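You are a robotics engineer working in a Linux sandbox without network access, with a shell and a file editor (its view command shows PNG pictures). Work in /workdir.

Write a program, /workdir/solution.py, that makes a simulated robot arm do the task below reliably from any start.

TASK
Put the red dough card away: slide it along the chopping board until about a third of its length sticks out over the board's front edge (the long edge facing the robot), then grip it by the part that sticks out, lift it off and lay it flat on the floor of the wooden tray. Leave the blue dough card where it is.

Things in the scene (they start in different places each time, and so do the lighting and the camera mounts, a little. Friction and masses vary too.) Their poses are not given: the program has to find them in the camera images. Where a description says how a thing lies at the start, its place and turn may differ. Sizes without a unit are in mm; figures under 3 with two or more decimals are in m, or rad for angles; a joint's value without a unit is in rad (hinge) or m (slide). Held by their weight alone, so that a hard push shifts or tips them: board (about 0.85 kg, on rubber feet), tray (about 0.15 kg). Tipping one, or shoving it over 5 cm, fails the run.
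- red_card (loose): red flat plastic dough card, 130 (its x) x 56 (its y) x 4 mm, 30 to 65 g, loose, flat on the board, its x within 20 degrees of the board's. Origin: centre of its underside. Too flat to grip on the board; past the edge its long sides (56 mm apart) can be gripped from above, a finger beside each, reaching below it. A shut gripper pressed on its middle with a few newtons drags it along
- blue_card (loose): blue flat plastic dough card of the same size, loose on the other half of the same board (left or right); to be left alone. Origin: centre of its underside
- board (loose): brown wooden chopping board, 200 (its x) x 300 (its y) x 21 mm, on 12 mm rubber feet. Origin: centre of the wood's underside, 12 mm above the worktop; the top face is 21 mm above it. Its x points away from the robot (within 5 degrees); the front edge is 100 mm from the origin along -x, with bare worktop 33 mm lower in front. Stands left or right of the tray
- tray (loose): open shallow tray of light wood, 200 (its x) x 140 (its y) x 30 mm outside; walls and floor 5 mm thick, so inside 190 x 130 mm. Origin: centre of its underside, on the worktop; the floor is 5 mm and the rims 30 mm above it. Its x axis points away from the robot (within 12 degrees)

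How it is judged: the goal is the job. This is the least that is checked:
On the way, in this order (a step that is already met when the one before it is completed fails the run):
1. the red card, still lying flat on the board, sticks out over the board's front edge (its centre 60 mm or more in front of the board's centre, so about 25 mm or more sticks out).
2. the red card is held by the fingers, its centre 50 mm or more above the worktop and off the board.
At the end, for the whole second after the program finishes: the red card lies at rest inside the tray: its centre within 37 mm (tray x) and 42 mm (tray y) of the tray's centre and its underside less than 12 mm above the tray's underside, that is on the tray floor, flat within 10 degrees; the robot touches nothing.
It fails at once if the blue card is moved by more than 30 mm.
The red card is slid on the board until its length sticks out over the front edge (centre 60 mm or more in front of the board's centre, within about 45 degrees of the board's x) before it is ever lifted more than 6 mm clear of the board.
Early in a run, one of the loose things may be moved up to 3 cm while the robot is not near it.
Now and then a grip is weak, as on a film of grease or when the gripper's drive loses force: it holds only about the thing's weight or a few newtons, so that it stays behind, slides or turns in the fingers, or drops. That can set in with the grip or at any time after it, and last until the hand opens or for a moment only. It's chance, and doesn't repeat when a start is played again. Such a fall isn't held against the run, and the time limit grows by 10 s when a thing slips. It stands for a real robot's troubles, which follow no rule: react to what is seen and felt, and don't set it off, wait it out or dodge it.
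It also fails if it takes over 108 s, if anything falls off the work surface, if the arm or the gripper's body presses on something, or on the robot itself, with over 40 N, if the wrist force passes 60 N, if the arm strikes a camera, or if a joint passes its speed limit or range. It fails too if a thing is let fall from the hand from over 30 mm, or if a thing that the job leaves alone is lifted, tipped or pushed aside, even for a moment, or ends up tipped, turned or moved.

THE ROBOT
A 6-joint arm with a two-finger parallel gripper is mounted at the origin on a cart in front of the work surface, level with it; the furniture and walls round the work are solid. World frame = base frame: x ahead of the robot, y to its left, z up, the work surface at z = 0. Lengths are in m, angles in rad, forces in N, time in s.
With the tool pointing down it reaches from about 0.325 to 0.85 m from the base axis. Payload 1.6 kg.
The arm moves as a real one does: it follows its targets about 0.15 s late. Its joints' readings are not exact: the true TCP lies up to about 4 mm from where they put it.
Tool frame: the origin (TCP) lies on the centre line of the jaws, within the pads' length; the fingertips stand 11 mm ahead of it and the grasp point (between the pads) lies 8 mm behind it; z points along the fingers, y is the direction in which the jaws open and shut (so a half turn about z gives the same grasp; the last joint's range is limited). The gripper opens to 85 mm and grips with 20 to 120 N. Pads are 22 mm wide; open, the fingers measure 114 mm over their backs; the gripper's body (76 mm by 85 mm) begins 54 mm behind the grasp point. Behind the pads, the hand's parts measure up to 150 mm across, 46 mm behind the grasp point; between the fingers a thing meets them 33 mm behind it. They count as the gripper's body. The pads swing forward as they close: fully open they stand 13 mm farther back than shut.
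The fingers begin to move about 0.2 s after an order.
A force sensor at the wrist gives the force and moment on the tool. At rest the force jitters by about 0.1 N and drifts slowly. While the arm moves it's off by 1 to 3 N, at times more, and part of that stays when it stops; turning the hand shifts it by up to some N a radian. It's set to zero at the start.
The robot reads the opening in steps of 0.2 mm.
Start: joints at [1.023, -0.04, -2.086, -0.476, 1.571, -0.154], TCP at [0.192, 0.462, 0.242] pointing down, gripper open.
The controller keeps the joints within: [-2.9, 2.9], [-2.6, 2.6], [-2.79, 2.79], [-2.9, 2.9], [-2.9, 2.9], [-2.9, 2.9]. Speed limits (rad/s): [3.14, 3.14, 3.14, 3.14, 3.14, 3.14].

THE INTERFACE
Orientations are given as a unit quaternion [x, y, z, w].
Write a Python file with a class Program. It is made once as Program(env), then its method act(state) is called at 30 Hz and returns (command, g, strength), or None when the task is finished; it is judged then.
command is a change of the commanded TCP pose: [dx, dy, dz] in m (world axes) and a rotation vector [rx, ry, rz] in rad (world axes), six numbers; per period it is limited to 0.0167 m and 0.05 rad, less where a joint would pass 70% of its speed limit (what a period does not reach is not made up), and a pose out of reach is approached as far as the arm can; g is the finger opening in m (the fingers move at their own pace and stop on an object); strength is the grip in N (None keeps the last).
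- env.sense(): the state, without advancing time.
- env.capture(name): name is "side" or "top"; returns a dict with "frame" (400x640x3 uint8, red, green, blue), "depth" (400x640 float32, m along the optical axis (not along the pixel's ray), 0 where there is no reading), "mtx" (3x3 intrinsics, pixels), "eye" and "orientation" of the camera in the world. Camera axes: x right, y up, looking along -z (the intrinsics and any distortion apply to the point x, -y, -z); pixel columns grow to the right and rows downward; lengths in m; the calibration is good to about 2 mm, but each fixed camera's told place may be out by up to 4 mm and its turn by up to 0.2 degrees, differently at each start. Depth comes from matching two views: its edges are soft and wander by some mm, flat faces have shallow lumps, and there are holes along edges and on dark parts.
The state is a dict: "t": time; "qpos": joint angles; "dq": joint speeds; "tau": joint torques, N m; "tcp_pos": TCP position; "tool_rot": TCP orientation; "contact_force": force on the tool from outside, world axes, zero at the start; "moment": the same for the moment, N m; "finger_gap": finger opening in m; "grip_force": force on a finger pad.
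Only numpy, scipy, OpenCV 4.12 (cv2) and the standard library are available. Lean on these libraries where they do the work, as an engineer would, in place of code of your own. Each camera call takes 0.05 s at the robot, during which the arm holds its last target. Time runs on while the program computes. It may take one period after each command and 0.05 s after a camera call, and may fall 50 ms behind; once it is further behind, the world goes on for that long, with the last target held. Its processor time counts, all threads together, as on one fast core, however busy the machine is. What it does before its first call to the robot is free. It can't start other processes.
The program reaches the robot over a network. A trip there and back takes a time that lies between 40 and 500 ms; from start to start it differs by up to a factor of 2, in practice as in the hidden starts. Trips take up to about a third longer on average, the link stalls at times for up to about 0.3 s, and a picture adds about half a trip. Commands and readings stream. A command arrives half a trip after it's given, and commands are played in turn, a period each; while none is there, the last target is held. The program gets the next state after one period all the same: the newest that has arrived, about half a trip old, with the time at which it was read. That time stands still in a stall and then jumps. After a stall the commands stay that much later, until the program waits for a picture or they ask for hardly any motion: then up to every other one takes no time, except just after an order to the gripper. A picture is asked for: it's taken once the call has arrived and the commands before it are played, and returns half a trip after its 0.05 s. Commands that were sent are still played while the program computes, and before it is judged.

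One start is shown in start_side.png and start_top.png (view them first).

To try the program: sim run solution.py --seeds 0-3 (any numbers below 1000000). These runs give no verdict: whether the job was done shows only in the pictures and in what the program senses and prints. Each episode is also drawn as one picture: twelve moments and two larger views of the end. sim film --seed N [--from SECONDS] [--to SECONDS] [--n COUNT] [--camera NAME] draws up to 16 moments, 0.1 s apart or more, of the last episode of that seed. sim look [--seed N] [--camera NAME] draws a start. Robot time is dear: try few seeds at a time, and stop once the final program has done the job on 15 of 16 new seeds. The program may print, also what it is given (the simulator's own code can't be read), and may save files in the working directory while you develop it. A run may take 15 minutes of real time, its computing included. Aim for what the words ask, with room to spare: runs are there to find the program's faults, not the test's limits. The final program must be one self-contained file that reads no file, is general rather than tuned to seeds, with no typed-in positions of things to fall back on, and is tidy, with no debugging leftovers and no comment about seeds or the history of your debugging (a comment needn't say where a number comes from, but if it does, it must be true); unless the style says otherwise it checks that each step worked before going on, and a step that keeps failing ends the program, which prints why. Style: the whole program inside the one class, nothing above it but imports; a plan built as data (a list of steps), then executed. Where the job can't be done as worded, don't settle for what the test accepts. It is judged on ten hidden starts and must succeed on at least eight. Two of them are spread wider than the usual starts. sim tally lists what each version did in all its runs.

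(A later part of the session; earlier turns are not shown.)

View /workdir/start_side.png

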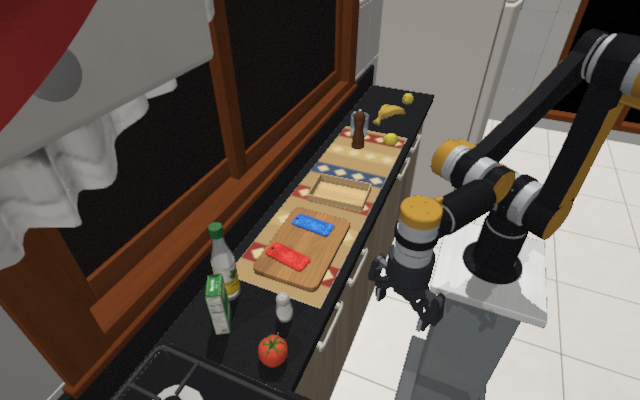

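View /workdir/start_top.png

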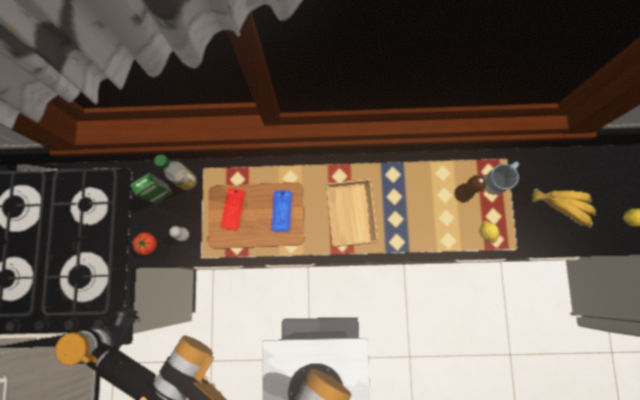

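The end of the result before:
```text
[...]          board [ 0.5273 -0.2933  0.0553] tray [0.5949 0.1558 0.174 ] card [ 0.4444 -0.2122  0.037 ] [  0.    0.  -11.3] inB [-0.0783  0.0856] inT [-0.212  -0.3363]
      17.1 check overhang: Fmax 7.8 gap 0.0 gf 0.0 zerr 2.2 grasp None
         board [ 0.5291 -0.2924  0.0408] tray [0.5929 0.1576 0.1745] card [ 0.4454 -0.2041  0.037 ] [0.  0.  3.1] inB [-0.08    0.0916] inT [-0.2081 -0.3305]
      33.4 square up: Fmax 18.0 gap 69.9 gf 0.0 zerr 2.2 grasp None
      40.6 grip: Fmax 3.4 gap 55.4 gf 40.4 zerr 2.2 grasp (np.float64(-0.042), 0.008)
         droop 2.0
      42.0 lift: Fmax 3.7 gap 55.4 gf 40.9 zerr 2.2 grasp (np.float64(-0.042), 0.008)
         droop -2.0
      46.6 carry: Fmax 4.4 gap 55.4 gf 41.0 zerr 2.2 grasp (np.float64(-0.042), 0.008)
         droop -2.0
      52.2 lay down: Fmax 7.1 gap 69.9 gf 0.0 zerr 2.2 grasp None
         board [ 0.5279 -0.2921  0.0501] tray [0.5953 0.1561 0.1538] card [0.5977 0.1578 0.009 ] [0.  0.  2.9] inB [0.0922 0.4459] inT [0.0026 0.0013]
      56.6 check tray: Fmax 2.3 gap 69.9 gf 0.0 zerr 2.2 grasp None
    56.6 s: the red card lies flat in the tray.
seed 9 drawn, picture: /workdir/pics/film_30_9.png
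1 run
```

```bash
cd /workdir; python3 - <<'E'
import pickle,numpy as np
np.set_printoptions(precision=2,suppress=True,linewidth=200)
for t,a,b in(('c2b0ad',42.4,47.5),('b070cb',36.5,40.5)):
    L,S=pickle.load(open(f'data/r{t}.pkl','rb'));L[:,[1,2,3,7,9,10,11]]*=1e3
    F=np.linalg.norm(L[:,4:7],axis=1)*((L[:,0]>a)&(L[:,0]<b));i=F.argmax();print(L[i-6:i+6,:12])
E
cat solution.py
```

```text
[[ 43.59 390.57 145.86  80.82   0.58  -0.17  -0.56  54.63  42.16 389.83  45.43  80.16]
 [ 43.59 390.57 145.86  80.82   0.58  -0.17  -0.56  54.63  42.16 389.83  37.06  80.16]
 [ 43.59 390.57 145.86  80.82   0.58  -0.17  -0.56  54.63  42.16 389.83  28.71  80.16]
 [ 43.59 390.57 145.86  80.82   0.58  -0.17  -0.56  54.63  42.16 389.83  20.42  80.16]
 [ 43.78 390.76 106.83  80.83   0.58   0.15  -1.15  54.63  42.16 389.83  12.2   80.16]
 [ 43.82 390.8   99.26  80.83   0.54  -0.58  -0.48  54.63  42.16 389.83   4.1   80.16]
 [ 43.86 390.99  89.86  80.81   1.77  -9.72  -0.4   54.63  42.23 389.83  -3.87  80.16]
 [ 43.88 390.92  86.5   80.81   0.02  -1.49  -0.5   54.63  42.24 389.83 -11.68  80.16]
 [ 43.92 390.82  83.2   80.8    0.55  -1.07  -0.18  54.63  42.24 389.83 -19.31  80.16]
 [ 43.93 390.77  81.89  80.81   0.18  -0.61  -0.16  54.63  42.24 389.83 -26.72  80.16]
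 [ 43.97 390.63  79.34  80.83   0.41  -0.93  -0.3   54.63  42.24 389.83 -33.88  80.16]
 [ 44.02 390.44  73.77  80.8    0.31  -0.12   0.12  54.63  42.28 389.83 -40.78  80.16]]
[[ 37.88 433.13 252.37 201.05  -0.51   0.    -0.27  69.91   0.   346.15 359.75 200.  ]
 [ 37.91 428.22 260.44 201.06  -1.81  -0.1    0.23  69.91   0.   335.29 369.72 200.  ]
 [ 37.94 424.4  266.62 201.06  -2.     1.91  -0.36  69.91   0.   324.21 379.32 200.  ]
 [ 37.96 423.11 268.63 201.06  -1.15   1.21  -0.32  69.91   0.   312.99 388.48 200.  ]
 [ 37.99 421.15 271.64 201.07  -1.26   1.08  -0.2   69.91   0.   301.7  397.16 200.  ]
 [ 38.04 419.19 274.62 201.06  -0.37  -0.09  -0.02  69.91   0.   290.44 405.33 200.  ]
 [ 38.07 418.26 275.79 201.02   5.55 -10.77   0.07  69.91   0.   279.29 412.95 200.  ]
 [ 38.11 413.63 282.51 200.94   1.04  -0.76   0.21  69.91   0.   268.37 420.01 200.  ]
 [ 38.14 408.48 289.76 200.91   0.41  -0.33  -0.85  69.91   0.   257.75 426.48 200.  ]
 [ 38.16 405.46 293.87 200.89  -0.37  -1.06  -0.61  69.91   0.   247.55 432.37 200.  ]
 [ 38.21 394.95 307.63 200.89  -0.53  -0.75  -0.76  69.91   0.   237.87 437.67 200.  ]
 [ 38.24 386.88 317.56 200.9   -0.7   -0.77  -0.99  69.91   0.   228.79 442.38 200.  ]]
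import cv2
import numpy as np
from scipy import ndimage, optimize
from scipy.spatial.transform import Rotation


class Program:
    """Slides the red card over the board's front edge, grips it there and lays it in the tray.

    The plan is a list of steps. A step is a generator that yields one robot command per period and
    raises RuntimeError when its check fails; the plan then resumes at that step's fallback.
    Level poses are (x, y, yaw). The card's pose is (centre of its top face, Rotation).
    """

    DT = 1 / 30
    TRIES = 4

    # The things
    CARD, BOARD, TRAY = (0.130, 0.056), (0.200, 0.300), (0.200, 0.140)
    CARD_THICK, BOARD_TOP, TRAY_FLOOR, TRAY_RIM, TRAY_WALL = 0.004, 0.033, 0.005, 0.030, 0.005

    # The hand
    DOWN = Rotation.from_euler("x", np.pi)
    TIP_AHEAD = ([0.0, 0.056, 0.070, 0.085], [0.011, 0.0068, 0.0033, -0.002])  # opening -> tips ahead of the TCP
    PAD_WIDTH, FINGER_THICK = 0.022, 0.0145
    OPEN, RELEASE, STRENGTH = 0.085, 0.070, 40.0

    # The job
    OVERHANG = 0.044  # a third of the card's length
    PRESS = 7.0       # force on the card while it is dragged
    BEHIND = 0.010    # the card is pressed this far behind its centre, so that it cannot tip over the edge
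    BLOCKED = 22.0    # wrist force that stops a move
    BITE = 0.008      # how far the fingertips reach below the card
    TRAVEL_Z = 0.20   # the empty hand passes over the things on the worktop
    CARRY_Z = 0.078   # the card is carried low, so that it cannot fall far
    PARKS = ((0.19, 0.46), (0.17, -0.40))  # both cameras see the whole work area past the arm

    # The plan-view maps
    CAMERAS = ("top", "side")
    CELL, MAP_X, MAP_Y = 0.003, (0.30, 0.78), (-0.60, 0.60)

    def __init__(self, env):
        cv2.setNumThreads(1)
        self.env = env
        self.grid = np.stack(np.meshgrid(np.arange(*self.MAP_X, self.CELL),
                                         np.arange(*self.MAP_Y, self.CELL), indexing="ij"), -1)
        self.outline = self.pattern(self.CARD, [(-0.008, 0, 1), (0, 0.008, -1)], 0.004)
        self.state = self.pos = self.rot = None  # the latest reading and the commanded pose
        self.opening = self.OPEN
        self.camera_shift = None
        self.board = self.tray = self.card = None
        self.backdrop = None  # the side camera's redness at the last survey
        self.z_error = 0.0  # the height the arm reports minus the true height
        self.grasp = None   # (place along the card, bite) while the fingers are closed on it
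        self.plan = [
            # name, action, the step to resume at when it fails
            ("survey", self.survey, "survey"),
            ("slide", self.slide, "survey"),
            ("check overhang", self.check_overhang, "slide"),
            ("square up", self.square_up, "survey"),
            ("grip", self.grip, "survey"),
            ("lift", self.lift, "survey"),
            ("carry", self.carry, "survey"),
            ("lay down", self.lay_down, "survey"),
            ("check tray", self.check_tray, "slide"),
        ]
        self.commands = self.execute()

    def act(self, state):
        self.state = state
        return next(self.commands, None)

    def execute(self):
        self.pos, self.rot = np.array(self.state["tcp_pos"]), Rotation.from_quat(self.state["tool_rot"])
        names = [name for name, _, _ in self.plan]
        failures = dict.fromkeys(names, 0)
        index = 0
        while not self.card_in_tray():  # also true when a card that slipped has landed flat in the tray
            name, action, fallback = self.plan[index]
            try:
                yield from action()
                index += 1
            except RuntimeError as fault:
                failures[name] += 1
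                print(f"{self.state['t']:.1f} s: step '{name}' failed: {fault}")
                yield from self.withdraw()
                if failures[name] == self.TRIES:
                    print(f"Giving up: step '{name}' failed {self.TRIES} times.")
                    return
                index = names.index(fallback)
        print(f"{self.state['t']:.1f} s: the red card lies flat in the tray.")

    # ------------------------------------------------------------------ steps

    def survey(self):
        """Move out of the cameras' way and find the board, the tray and the red card."""
        if not self.parked():
            park = min(self.PARKS, key=lambda xy: np.linalg.norm(self.pos[:2] - xy))
            yield from self.travel([*park, self.TRAVEL_Z], self.DOWN)
        shots = [self.capture(name) for name in self.CAMERAS]
        if self.camera_shift is None:
            self.align_cameras(shots)
        heights = [self.height_map(shot) for shot in shots]
        self.board = self.find_board(heights)
        self.tray = self.find_tray(heights, shots[0])
        self.card = self.find_card(heights[0], shots)
        self.backdrop = shots[1]["red"]
        yield from self.wait(0.1)

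    def slide(self):
        """Press on the card with shut fingers and drag it over the front edge, turning it square on the way."""
        if not self.needs_sliding():
            return
        card = self.level_pose(*self.card)
        start = self.world(card, [self.BEHIND, 0])
        top = self.BOARD_TOP + self.CARD_THICK + self.tip(0)

        self.opening = 0.0
        yield from self.travel([*start, top + 0.07], self.pointing_down(card[2]))
        self.check_card_unmoved()
        yield from self.move([*start, top + self.z_error + 0.007])
        touched = yield from self.feel_down(0.014, lead=0.0012)
        if touched is None:
            raise RuntimeError("nothing under the fingertips")
        self.z_error = touched - top
        yield from self.drag(self.slide_goal(), self.board[2], touched)
        yield from self.move(self.pos + [0, 0, 0.02], settle=False, guard=False)

    def check_overhang(self):
        if not self.parked():
            yield from self.survey()
        if self.needs_sliding():
            raise RuntimeError(f"the card sticks out only {self.overhang() * 1000:.0f} mm")

    def square_up(self):
        """A card that did not turn with the drag is turned between the fingertips, still lying on the board."""
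        if not self.needs_squaring():
            return
        yield from self.close_on_card(self.BEHIND, 0.0)
        yield from self.move([*self.slide_goal(), self.pos[2] + 0.001], self.pointing_down(self.board[2]), speed=0.04)
        yield from self.release()
        yield from self.survey()
        if self.needs_squaring() or self.needs_sliding():
            raise RuntimeError("the card does not lie square over the edge")

    def grip(self):
        """Grip the card's long sides where it sticks out; one that has fallen on the worktop is pinched there."""
        bite = 0.0 if self.card_flat_on(0.0) else self.BITE
        station = self.grip_station(bite)
        if station is None:
            raise RuntimeError("no room for the fingers beside the card")
        yield from self.close_on_card(station, bite)
        self.check_grip(firm=True)

    def lift(self):
        """Raise the card and look that it came along, level; if not, put it back."""
        start = self.pos
        yield from self.move([*start[:2], self.CARRY_Z + self.z_error], self.pointing_down(self.level_pose(*self.card)[2]),
                             speed=0.1)
        try:
            self.check_grip(firm=True)
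            if abs(self.droop()) > np.radians(11):
                raise RuntimeError("the card has turned in the fingers")
        except RuntimeError:
            if self.holding():
                yield from self.move(start + [0, 0, 0.012], self.card[1] * self.DOWN, speed=0.05)
            raise

    def carry(self):
        """Carry the card along the board's front edge to beside the tray, then in over its rim."""
        along, across = self.local(self.board, self.pos)
        way = self.local(self.board, self.tray)[1] - across
        if abs(way) > 0.16:
            x, y = self.world(self.board, [along, across + way - np.copysign(0.135, way)])
            yield from self.move([max(x, self.pos[0]), y, self.pos[2]], speed=0.25)
        for _ in range(4):  # a card that has swung down needs more height
            self.check_grip()
            droop = self.droop()
            needed = self.TRAY_RIM + 0.015 + abs(self.lever()) * np.sin(droop)
            if self.pos[2] > needed:
                break
            yield from self.move([*self.pos[:2], needed + 0.02], speed=0.1)
        yield from self.move([*self.laying_point(droop)[:2], self.pos[2]], self.pointing_down(self.tray[2]), speed=0.25)
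        self.check_grip()

    def lay_down(self):
        """Lower the card, free end first, until the fingertips feel the tray's floor, and let go."""
        droop = self.droop()
        if droop > np.radians(20):  # swing it level about its free end
            yield from self.move([*self.laying_point(droop)[:2], self.pos[2]])
            for angle in np.linspace(droop, 0, 6)[:-1]:
                yield from self.move(self.laying_point(angle) + [0, 0, 0.008], speed=0.06, settle=False)
        dip = Rotation.from_euler("y", 0.8 * self.grasp[1] / self.lever())
        yield from self.move(self.laying_point(0.0) + [0, 0, 0.005],
                             Rotation.from_euler("z", self.tray[2]) * dip * self.DOWN, speed=0.07)
        touched = yield from self.feel_down(0.010, lead=0.001)
        if touched is None:
            raise RuntimeError("no tray floor under the fingertips")
        yield from self.move([*self.pos[:2], touched + 0.001], settle=False, guard=False)
        yield from self.release()

    def check_tray(self):
        yield from self.survey()
        if not self.card_in_tray():
            raise RuntimeError("the card does not lie flat in the tray")

    # ------------------------------------------------------------- the fingers

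    def close_on_card(self, station, bite):
        """Straddle the card at a place along it and close, with the tips `bite` below its underside."""
        centre, rot = self.card
        up = rot.apply([0, 0, 1])
        underside = centre + rot.apply([station, 0, -self.CARD_THICK]) + [0, 0, self.z_error]

        self.opening = self.OPEN
        yield from self.travel(underside + up * (self.tip(self.OPEN) + 0.008), rot * self.DOWN)
        touched = yield from self.feel_down(0.011, lead=0.0018 if bite else 0.001)
        if bite:
            if touched is not None:
                if self.card_flat_on(self.BOARD_TOP):  # the board's edge is nearer than the cameras tell
                    self.camera_shift = {name: shift - [0.004, 0, 0] for name, shift in self.camera_shift.items()}
                raise RuntimeError("a finger landed on something")
            yield from self.move(underside + up * (self.tip(self.CARD[1]) - bite))
        else:
            if touched is None or touched - self.tip(self.OPEN) > underside[2] + 0.0025:
                raise RuntimeError("the fingertips did not find the surface beside the card")
            for opening in (self.RELEASE, self.CARD[1]):  # the tips swing down as they close, so rise in stages
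                yield from self.move([*self.pos[:2], touched - self.tip(self.OPEN) + self.tip(opening) + 0.0003],
                                     guard=False)
                yield from self.set_fingers(opening)
        self.grasp = (station, bite)
        yield from self.set_fingers(0.0)
        self.check_grip()

    def release(self):
        yield from self.set_fingers(self.RELEASE)
        self.grasp = None
        yield from self.move(self.pos + [0, 0, 0.04], speed=0.1, settle=False, guard=False)

    def withdraw(self):
        """After a fault: set down the card if it is still held, and back away upward."""
        if self.grasp is not None and self.holding():
            if np.linalg.norm(self.state["contact_force"]) < 8.0:
                yield from self.feel_down(self.pos[2] - self.ground(self.pos, 0.04), lead=0.0015)
            yield from self.release()
        self.grasp = None
        if self.pos[2] < 0.1:
            yield from self.move([*self.pos[:2], 0.1], speed=0.1, settle=False, guard=False)

    # ------------------------------------------------------------ the situation

    def parked(self):
        return any(np.linalg.norm(self.pos[:2] - park) < 0.02 for park in self.PARKS)

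    def card_flat_on(self, height):
        centre, rot = self.card
        _, pitch, roll = np.degrees(np.abs(rot.as_euler("ZYX")))
        return (pitch < 7 and roll < 15 and self.ground(centre, 0.0) == height
                and abs(centre[2] - self.CARD_THICK - height) < 0.008)

    def card_in_tray(self):
        return self.card is not None and self.card_flat_on(self.TRAY_FLOOR)

    def overhang(self):
        return (self.CARD[0] - self.BOARD[0]) / 2 - self.local(self.board, self.card[0])[0]

    def needs_sliding(self):
< truncated lines 292-387 >
...ount + 1 if condition() else 0
        return count == periods

    def settle(self):
        def arrived():
            return np.linalg.norm(self.state["tcp_pos"] - self.pos) < 0.002 and np.abs(self.state["dq"]).max() < 0.006

        if not (yield from self.wait_until(arrived, 2.5)):
            raise RuntimeError("the arm did not reach its target")

    def ramp(self, seconds):
        """Progress from 0 to 1, a value per period, starting and ending at rest; its peak rate is 1.5 / seconds."""
        u = np.linspace(0, 1, max(round(seconds / self.DT), 6) + 1)[1:]
        return u * u * (3 - 2 * u)

    def move(self, pos, rot=None, speed=0.2, settle=True, arc=False, guard=True):
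        """Move along a straight line, or on an arc about the base, at a peak speed; a guarded move stops when blocked."""
        start, start_rot, pos = self.pos, self.rot, np.array(pos)
        turn = np.zeros(3) if rot is None else (rot * start_rot.inv()).as_rotvec()
        swing = np.arctan2(pos[1], pos[0]) - np.arctan2(start[1], start[0]) if arc else 0.0
        unswung = Rotation.from_euler("z", -swing).apply(pos)
        length = np.hypot(np.linalg.norm(unswung - start), swing * max(np.hypot(*start[:2]), np.hypot(*pos[:2])))
        for s in self.ramp(max(1.5 * length / speed, 1.5 * np.linalg.norm(turn), 2 * np.sqrt(length))):
            if guard and np.linalg.norm(self.state["contact_force"]) > self.BLOCKED:
                raise RuntimeError("the hand is blocked")
            point = Rotation.from_euler("z", s * swing).apply(start + s * (unswung - start))
            yield self.command(point, Rotation.from_rotvec(s * turn) * start_rot)
        if settle:
            yield from self.settle()

    def travel(self, pos, rot):
        """Go up, over and down."""
        if self.pos[2] < self.TRAVEL_Z - 0.01:
            yield from self.move([*self.pos[:2], self.TRAVEL_Z], speed=0.3, settle=False, guard=False)
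        yield from self.move([*pos[:2], self.TRAVEL_Z], rot, speed=0.45, settle=False, arc=True)
        yield from self.move(pos, speed=0.25)

    def feel_down(self, distance, lead):
        """Creep down by at most a distance; the TCP height at which something was touched, or None.

        The target stays within `lead` of the reported position, which bounds the force however late
        the readings come."""
        slack = np.clip(self.state["tcp_pos"][2] - self.pos[2], -0.0008, 0.0008)
        bottom = self.pos[2] - distance
        zero, end = self.state["contact_force"][2], self.state["t"] + 20
        while self.state["t"] < end:
            z = self.state["tcp_pos"][2] - slack
            if self.state["contact_force"][2] - zero > 2.5:
                return z
            if z < bottom + 0.0005:
                break
            zero += 0.02 * (self.state["contact_force"][2] - zero)
            target = min(self.pos[2], max(self.pos[2] - lead / 10, z - lead, bottom))
            yield self.command([*self.pos[:2], target], self.rot)
        return None

    def drag(self, goal, yaw, surface):
        """Drag the fingertips over a surface to goal, turning to yaw, while holding the pressing force."""
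        stiffness = 8000.0
        start, start_rot = self.pos[:2], self.rot
        turn = (self.pointing_down(yaw) * start_rot.inv()).as_rotvec()
        z, last = surface - self.PRESS / stiffness, self.state["t"]
        for s in self.ramp(max(1.5 * np.linalg.norm(goal - start) / 0.045, 1.5)):
            if self.state["t"] > last and np.linalg.norm(self.state["tcp_pos"][:2] - start) > 0.002:
                error = np.clip(self.state["contact_force"][2] - self.PRESS, -5, 5)
                z = np.clip(z + error / stiffness * self.DT, surface - 0.003, surface + 0.002)
            last = self.state["t"]
            yield self.command([*(start + s * (goal - start)), z], Rotation.from_rotvec(s * turn) * start_rot)
        yield from self.wait_until(lambda: np.abs(self.state["dq"]).max() < 0.006, 1.5)
        yield from self.move([*(2 * goal - self.state["tcp_pos"][:2]), z], settle=False, guard=False)
        yield from self.wait(0.2)

    def set_fingers(self, opening):
        """Order an opening and wait until the fingers have reached it or have stopped on something."""
        self.opening = opening
        gaps = [self.state["finger_gap"]]

        def stopped():
            gaps.append(self.state["finger_gap"])
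            acted = abs(gaps[-1] - gaps[0]) > 0.003 or (opening < gaps[0] and self.state["grip_force"] > self.STRENGTH / 2)
            return acted and abs(gaps[-1] - gaps[-2]) < 0.0003

        yield from self.wait_until(stopped, 2.5, periods=5)

    # --------------------------------------------------------------- geometry

    @staticmethod
    def turn(yaw):
        return np.array([[np.cos(yaw), -np.sin(yaw)], [np.sin(yaw), np.cos(yaw)]])

    def local(self, pose, xy):
        """World points in the frame of a level pose."""
        return (np.asarray(xy)[..., :2] - pose[:2]) @ self.turn(pose[2])

    def world(self, pose, xy):
        """Points of a level pose's frame in the world."""
        return pose[:2] + np.asarray(xy) @ self.turn(pose[2]).T

    def inside(self, pose, size, xy, margin=0.0):
        return np.all(np.abs(self.local(pose, xy)) < np.array(size) / 2 + margin, axis=-1)

    @staticmethod
    def level_pose(centre, rot):
        axis = rot.apply([1, 0, 0])
        return np.array([*centre[:2], np.arctan2(axis[1], axis[0])])

    # ----------------------------------------------------------------- vision

    def capture(self, name):
        """A camera's picture, with its rotation matrix and a redness image (1 on the red card) added."""
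        shot = dict(self.env.capture(name))
        shot["axes"] = Rotation.from_quat(shot["orientation"]).as_matrix()
        if self.camera_shift is not None:
            shot["eye"] = shot["eye"] + self.camera_shift[name]
        r, g, b = cv2.split(shot["frame"].astype(np.float32))
        shot["red"] = (np.maximum(r - g - np.abs(g - b), 0) / (0.5 * r + 35)) ** 2
        return shot

    @staticmethod
    def project(shot, points):
        """Pixel (column, row) of world points."""
        p, k = (points - shot["eye"]) @ shot["axes"], shot["mtx"]
        return np.stack([k[0, 2] - k[0, 0] * p[..., 0] / p[..., 2], k[1, 2] + k[1, 1] * p[..., 1] / p[..., 2]], -1)

    def sample_image(self, shot, image, points):
        return ndimage.map_coordinates(image, self.project(shot, points).T[::-1], order=1)

    def plan_view(self, shot, image, z):
        """An image resampled onto the map's cells in the level plane at height z."""
        pixels = self.project(shot, np.dstack([self.grid, np.full(self.grid.shape[:2], z)]))
        return cv2.remap(image.astype(np.float32), pixels.astype(np.float32), None, cv2.INTER_LINEAR)

    def height_map(self, shot):
        """Height above the worktop, as seen in the plane of the board's top; NaN where unknown."""
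        k, depth = shot["mtx"], np.where(shot["depth"] > 0, shot["depth"], np.nan)
        v, u = np.ogrid[:depth.shape[0], :depth.shape[1]]
        rise = shot["axes"][2, 0] * (u - k[0, 2]) / k[0, 0] + shot["axes"][2, 1] * (k[1, 2] - v) / k[1, 1] - shot["axes"][2, 2]
        height = self.plan_view(shot, shot["eye"][2] + rise * depth, self.BOARD_TOP)
        return height - np.median(height[np.abs(height) < 0.02])

    @staticmethod
    def pattern(size, bands, pitch):
        """Points and weights of a rectangular pattern. A band (from, to, weight) is given by its
        distance outside the outline; the pattern's response is the weighted sum of the bands' means."""
        half = np.array(size) / 2
        counts = np.rint(2 * (half + max(band[1] for band in bands)) / pitch).astype(int)
        points = np.stack(np.meshgrid(*[(np.arange(n) - (n - 1) / 2) * pitch for n in counts]), -1).reshape(-1, 2)
        distance = np.max(np.abs(points) - half, axis=1)
        weights = np.zeros(len(points))
        for near, far, weight in bands:
            band = (distance >= near) & (distance < far)
            weights[band] = weight / band.sum()
        return points[weights != 0], weights[weights != 0]

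    def search(self, image, size, bands, degrees, allowed=True):
        """The level pose, among the allowed cells and the given yaws, at which a pattern responds most."""
        points, weights = self.pattern(size, bands, 0.002)
        best, pose = -np.inf, None
        for yaw in np.radians(degrees):
            cells = np.rint(points @ self.turn(yaw).T / self.CELL).astype(int)
            half = np.abs(cells).max(axis=0)
            kernel = np.zeros(2 * half + 1, np.float32)
            np.add.at(kernel, tuple((cells + half).T), weights)
            response = np.where(allowed, cv2.filter2D(image, -1, kernel, borderType=cv2.BORDER_CONSTANT), -1e3)
            cell = np.unravel_index(np.argmax(response), response.shape)
            if response[cell] > best:
                best, pose = response[cell], np.append(self.grid[cell], yaw)
        return pose

    @staticmethod
    def maximise(response, steps):
        """The offsets, of about the size of `steps`, at which a response peaks, and the peak."""
        n = len(steps)
        fit = optimize.minimize(lambda p: -response(p * steps), np.zeros(n), method="Nelder-Mead",
                                options={"initial_simplex": np.vstack([np.zeros(n), np.eye(n)]),
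                                         "xatol": 0.05, "fatol": np.inf, "maxfev": 50 * n})
        return fit.x * steps, -fit.fun

    def refine(self, image, size, bands, pose):
        """The level pose near a given one at which a pattern responds most, and that response."""
        points, weights = self.pattern(size, bands, 0.002)

        def response(offset):
            cells = (self.world(pose + offset, points) - self.grid[0, 0]) / self.CELL
            return weights @ ndimage.map_coordinates(image, cells.T, order=1)

        offset, peak = self.maximise(response, np.array([0.004, 0.004, 0.04]))
        return pose + offset, peak

    def find_board(self, heights):
        """The board is a slab of known size and height."""
        slab = np.mean([np.where(h < 0.06, np.clip(h / self.BOARD_TOP, 0, 1), 0.3) for h in heights], axis=0)
        pose = self.search(slab, self.BOARD, [(-1, 0, 1), (0, 0.02, -1)], range(-12, 13, 6))
        pose, contrast = self.refine(slab, self.BOARD, [(-0.014, 0, 1), (0, 0.014, -1)], pose)
        if contrast < 0.25:
            raise RuntimeError("the board is not to be seen")
        return pose

    def find_tray(self, heights, top):
        """The tray is a thin raised rim round a light, low floor."""
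        light = self.plan_view(top, top["frame"][..., 0], self.TRAY_RIM) > 80
        rims = []
        for height in heights:
            tall = ndimage.binary_dilation(height > 0.045, iterations=5)  # with the soft skirt depth gives it
            known = light & ~tall & (height > -0.015) & ~self.inside(self.board, self.BOARD, self.grid, 0.012)
            rims.append(np.where(known, np.clip(height / self.TRAY_RIM, -0.1, 0.8), 0.1))
        rim = np.average(rims, axis=0, weights=[2, 1])
        window = np.rint(np.array([0.17, 0.10]) / self.CELL).astype(int)
        floor = ndimage.uniform_filter((light & ~(heights[0] > 0.045)).astype(float), window)
        allowed = (floor > 0.93) & ~self.inside(self.board, self.BOARD, self.grid, 0.055)
        bands = [(-0.030, -0.014, -0.5), (-0.008, 0.002, 1), (0.008, 0.020, -0.5)]
        rough = self.search(rim, self.TRAY, bands, range(-24, 25, 4), allowed)
        pose, contrast = self.refine(rim, self.TRAY, bands, rough)
        if contrast < 0.1:
            raise RuntimeError("the tray is not to be seen")
        return pose

    def card_contrast(self, shots, centre, rot):
        """How much redder the pictures are just inside a card pose's outline than just outside it."""
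        points, weights = self.outline
        points = centre + points @ rot.as_matrix()[:, :2].T
        return np.mean([weights @ self.sample_image(shot, shot["red"], points) for shot in shots])

    def fit_card(self, shots, centre, rot, level=False):
        """The card pose of most contrast near a given one, and that contrast."""
        def pose(offset):
            x, y, yaw, z, roll, pitch = np.append(offset, np.zeros(6 - len(offset)))
            return centre + [x, y, z], rot * Rotation.from_rotvec([roll, pitch, yaw])

        steps = np.array([0.005, 0.005, 0.08] if level else [0.005, 0.005, 0.08, 0.008, 0.15, 0.15])
        offset, contrast = self.maximise(lambda offset: self.card_contrast(shots, *pose(offset)), steps)
        return pose(offset), contrast

    def spot_card(self, shot, z, allowed):
        """A rough level pose of the card, taken to lie at height z."""
        pose = self.search(self.plan_view(shot, shot["red"], z), self.CARD, [(-1, 0, 1), (0, 0.010, -1)],
                           range(-90, 90, 10), allowed)
        return np.array([*pose[:2], z]), Rotation.from_euler("z", pose[2])

    def align_cameras(self, shots):
        """Each camera's told place is a little out: shift both to agree on the card on the board."""
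        on_board = self.inside(self.find_board([self.height_map(shots[0])]), self.BOARD, self.grid)
        rough = self.spot_card(shots[0], self.BOARD_TOP + self.CARD_THICK, on_board)
        centres = [self.fit_card([shot], *rough, level=True)[0][0] for shot in shots]
        if np.linalg.norm(centres[0] - centres[1]) > 0.022:
            raise RuntimeError("the cameras disagree about the card")
        self.camera_shift = {name: np.mean(centres, axis=0) - centre for name, centre in zip(self.CAMERAS, centres)}
        for name, shot in zip(self.CAMERAS, shots):
            shot["eye"] = shot["eye"] + self.camera_shift[name]

    def find_card(self, top_heights, shots):
        """The card's pose wherever it lies, from its outline in both cameras."""
        low = ndimage.uniform_filter((top_heights > 0.052).astype(float), 11) < 0.3
        centre, rot = self.spot_card(shots[0], self.BOARD_TOP / 2, low)
        eye = shots[0]["eye"]
        z = self.ground(centre, 0.0) + self.CARD_THICK
        above, contrast = self.fit_card(shots[:1], eye + (centre - eye) * (z - eye[2]) / (centre[2] - eye[2]), rot, level=True)
        if contrast < 0.12:
            raise RuntimeError("the red card is not to be seen")
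        aside, side_contrast = self.fit_card(shots[1:], *above, level=True)
        if (side_contrast > 0.2 * contrast and np.linalg.norm(aside[0] - above[0]) < 0.010
                and (aside[1] * above[1].inv()).magnitude() < np.radians(5)):
            return (above[0] + aside[0]) / 2, above[1]  # both cameras agree that it lies flat
        fits = [self.fit_card(shots, centre, rot * Rotation.from_rotvec(tilt))
                for tilt in ([0, 0, 0], [0, 0.3, 0], [0, -0.3, 0], [0.4, 0, 0], [-0.4, 0, 0])]
        return max(fits, key=lambda fit: fit[1])[0]
```

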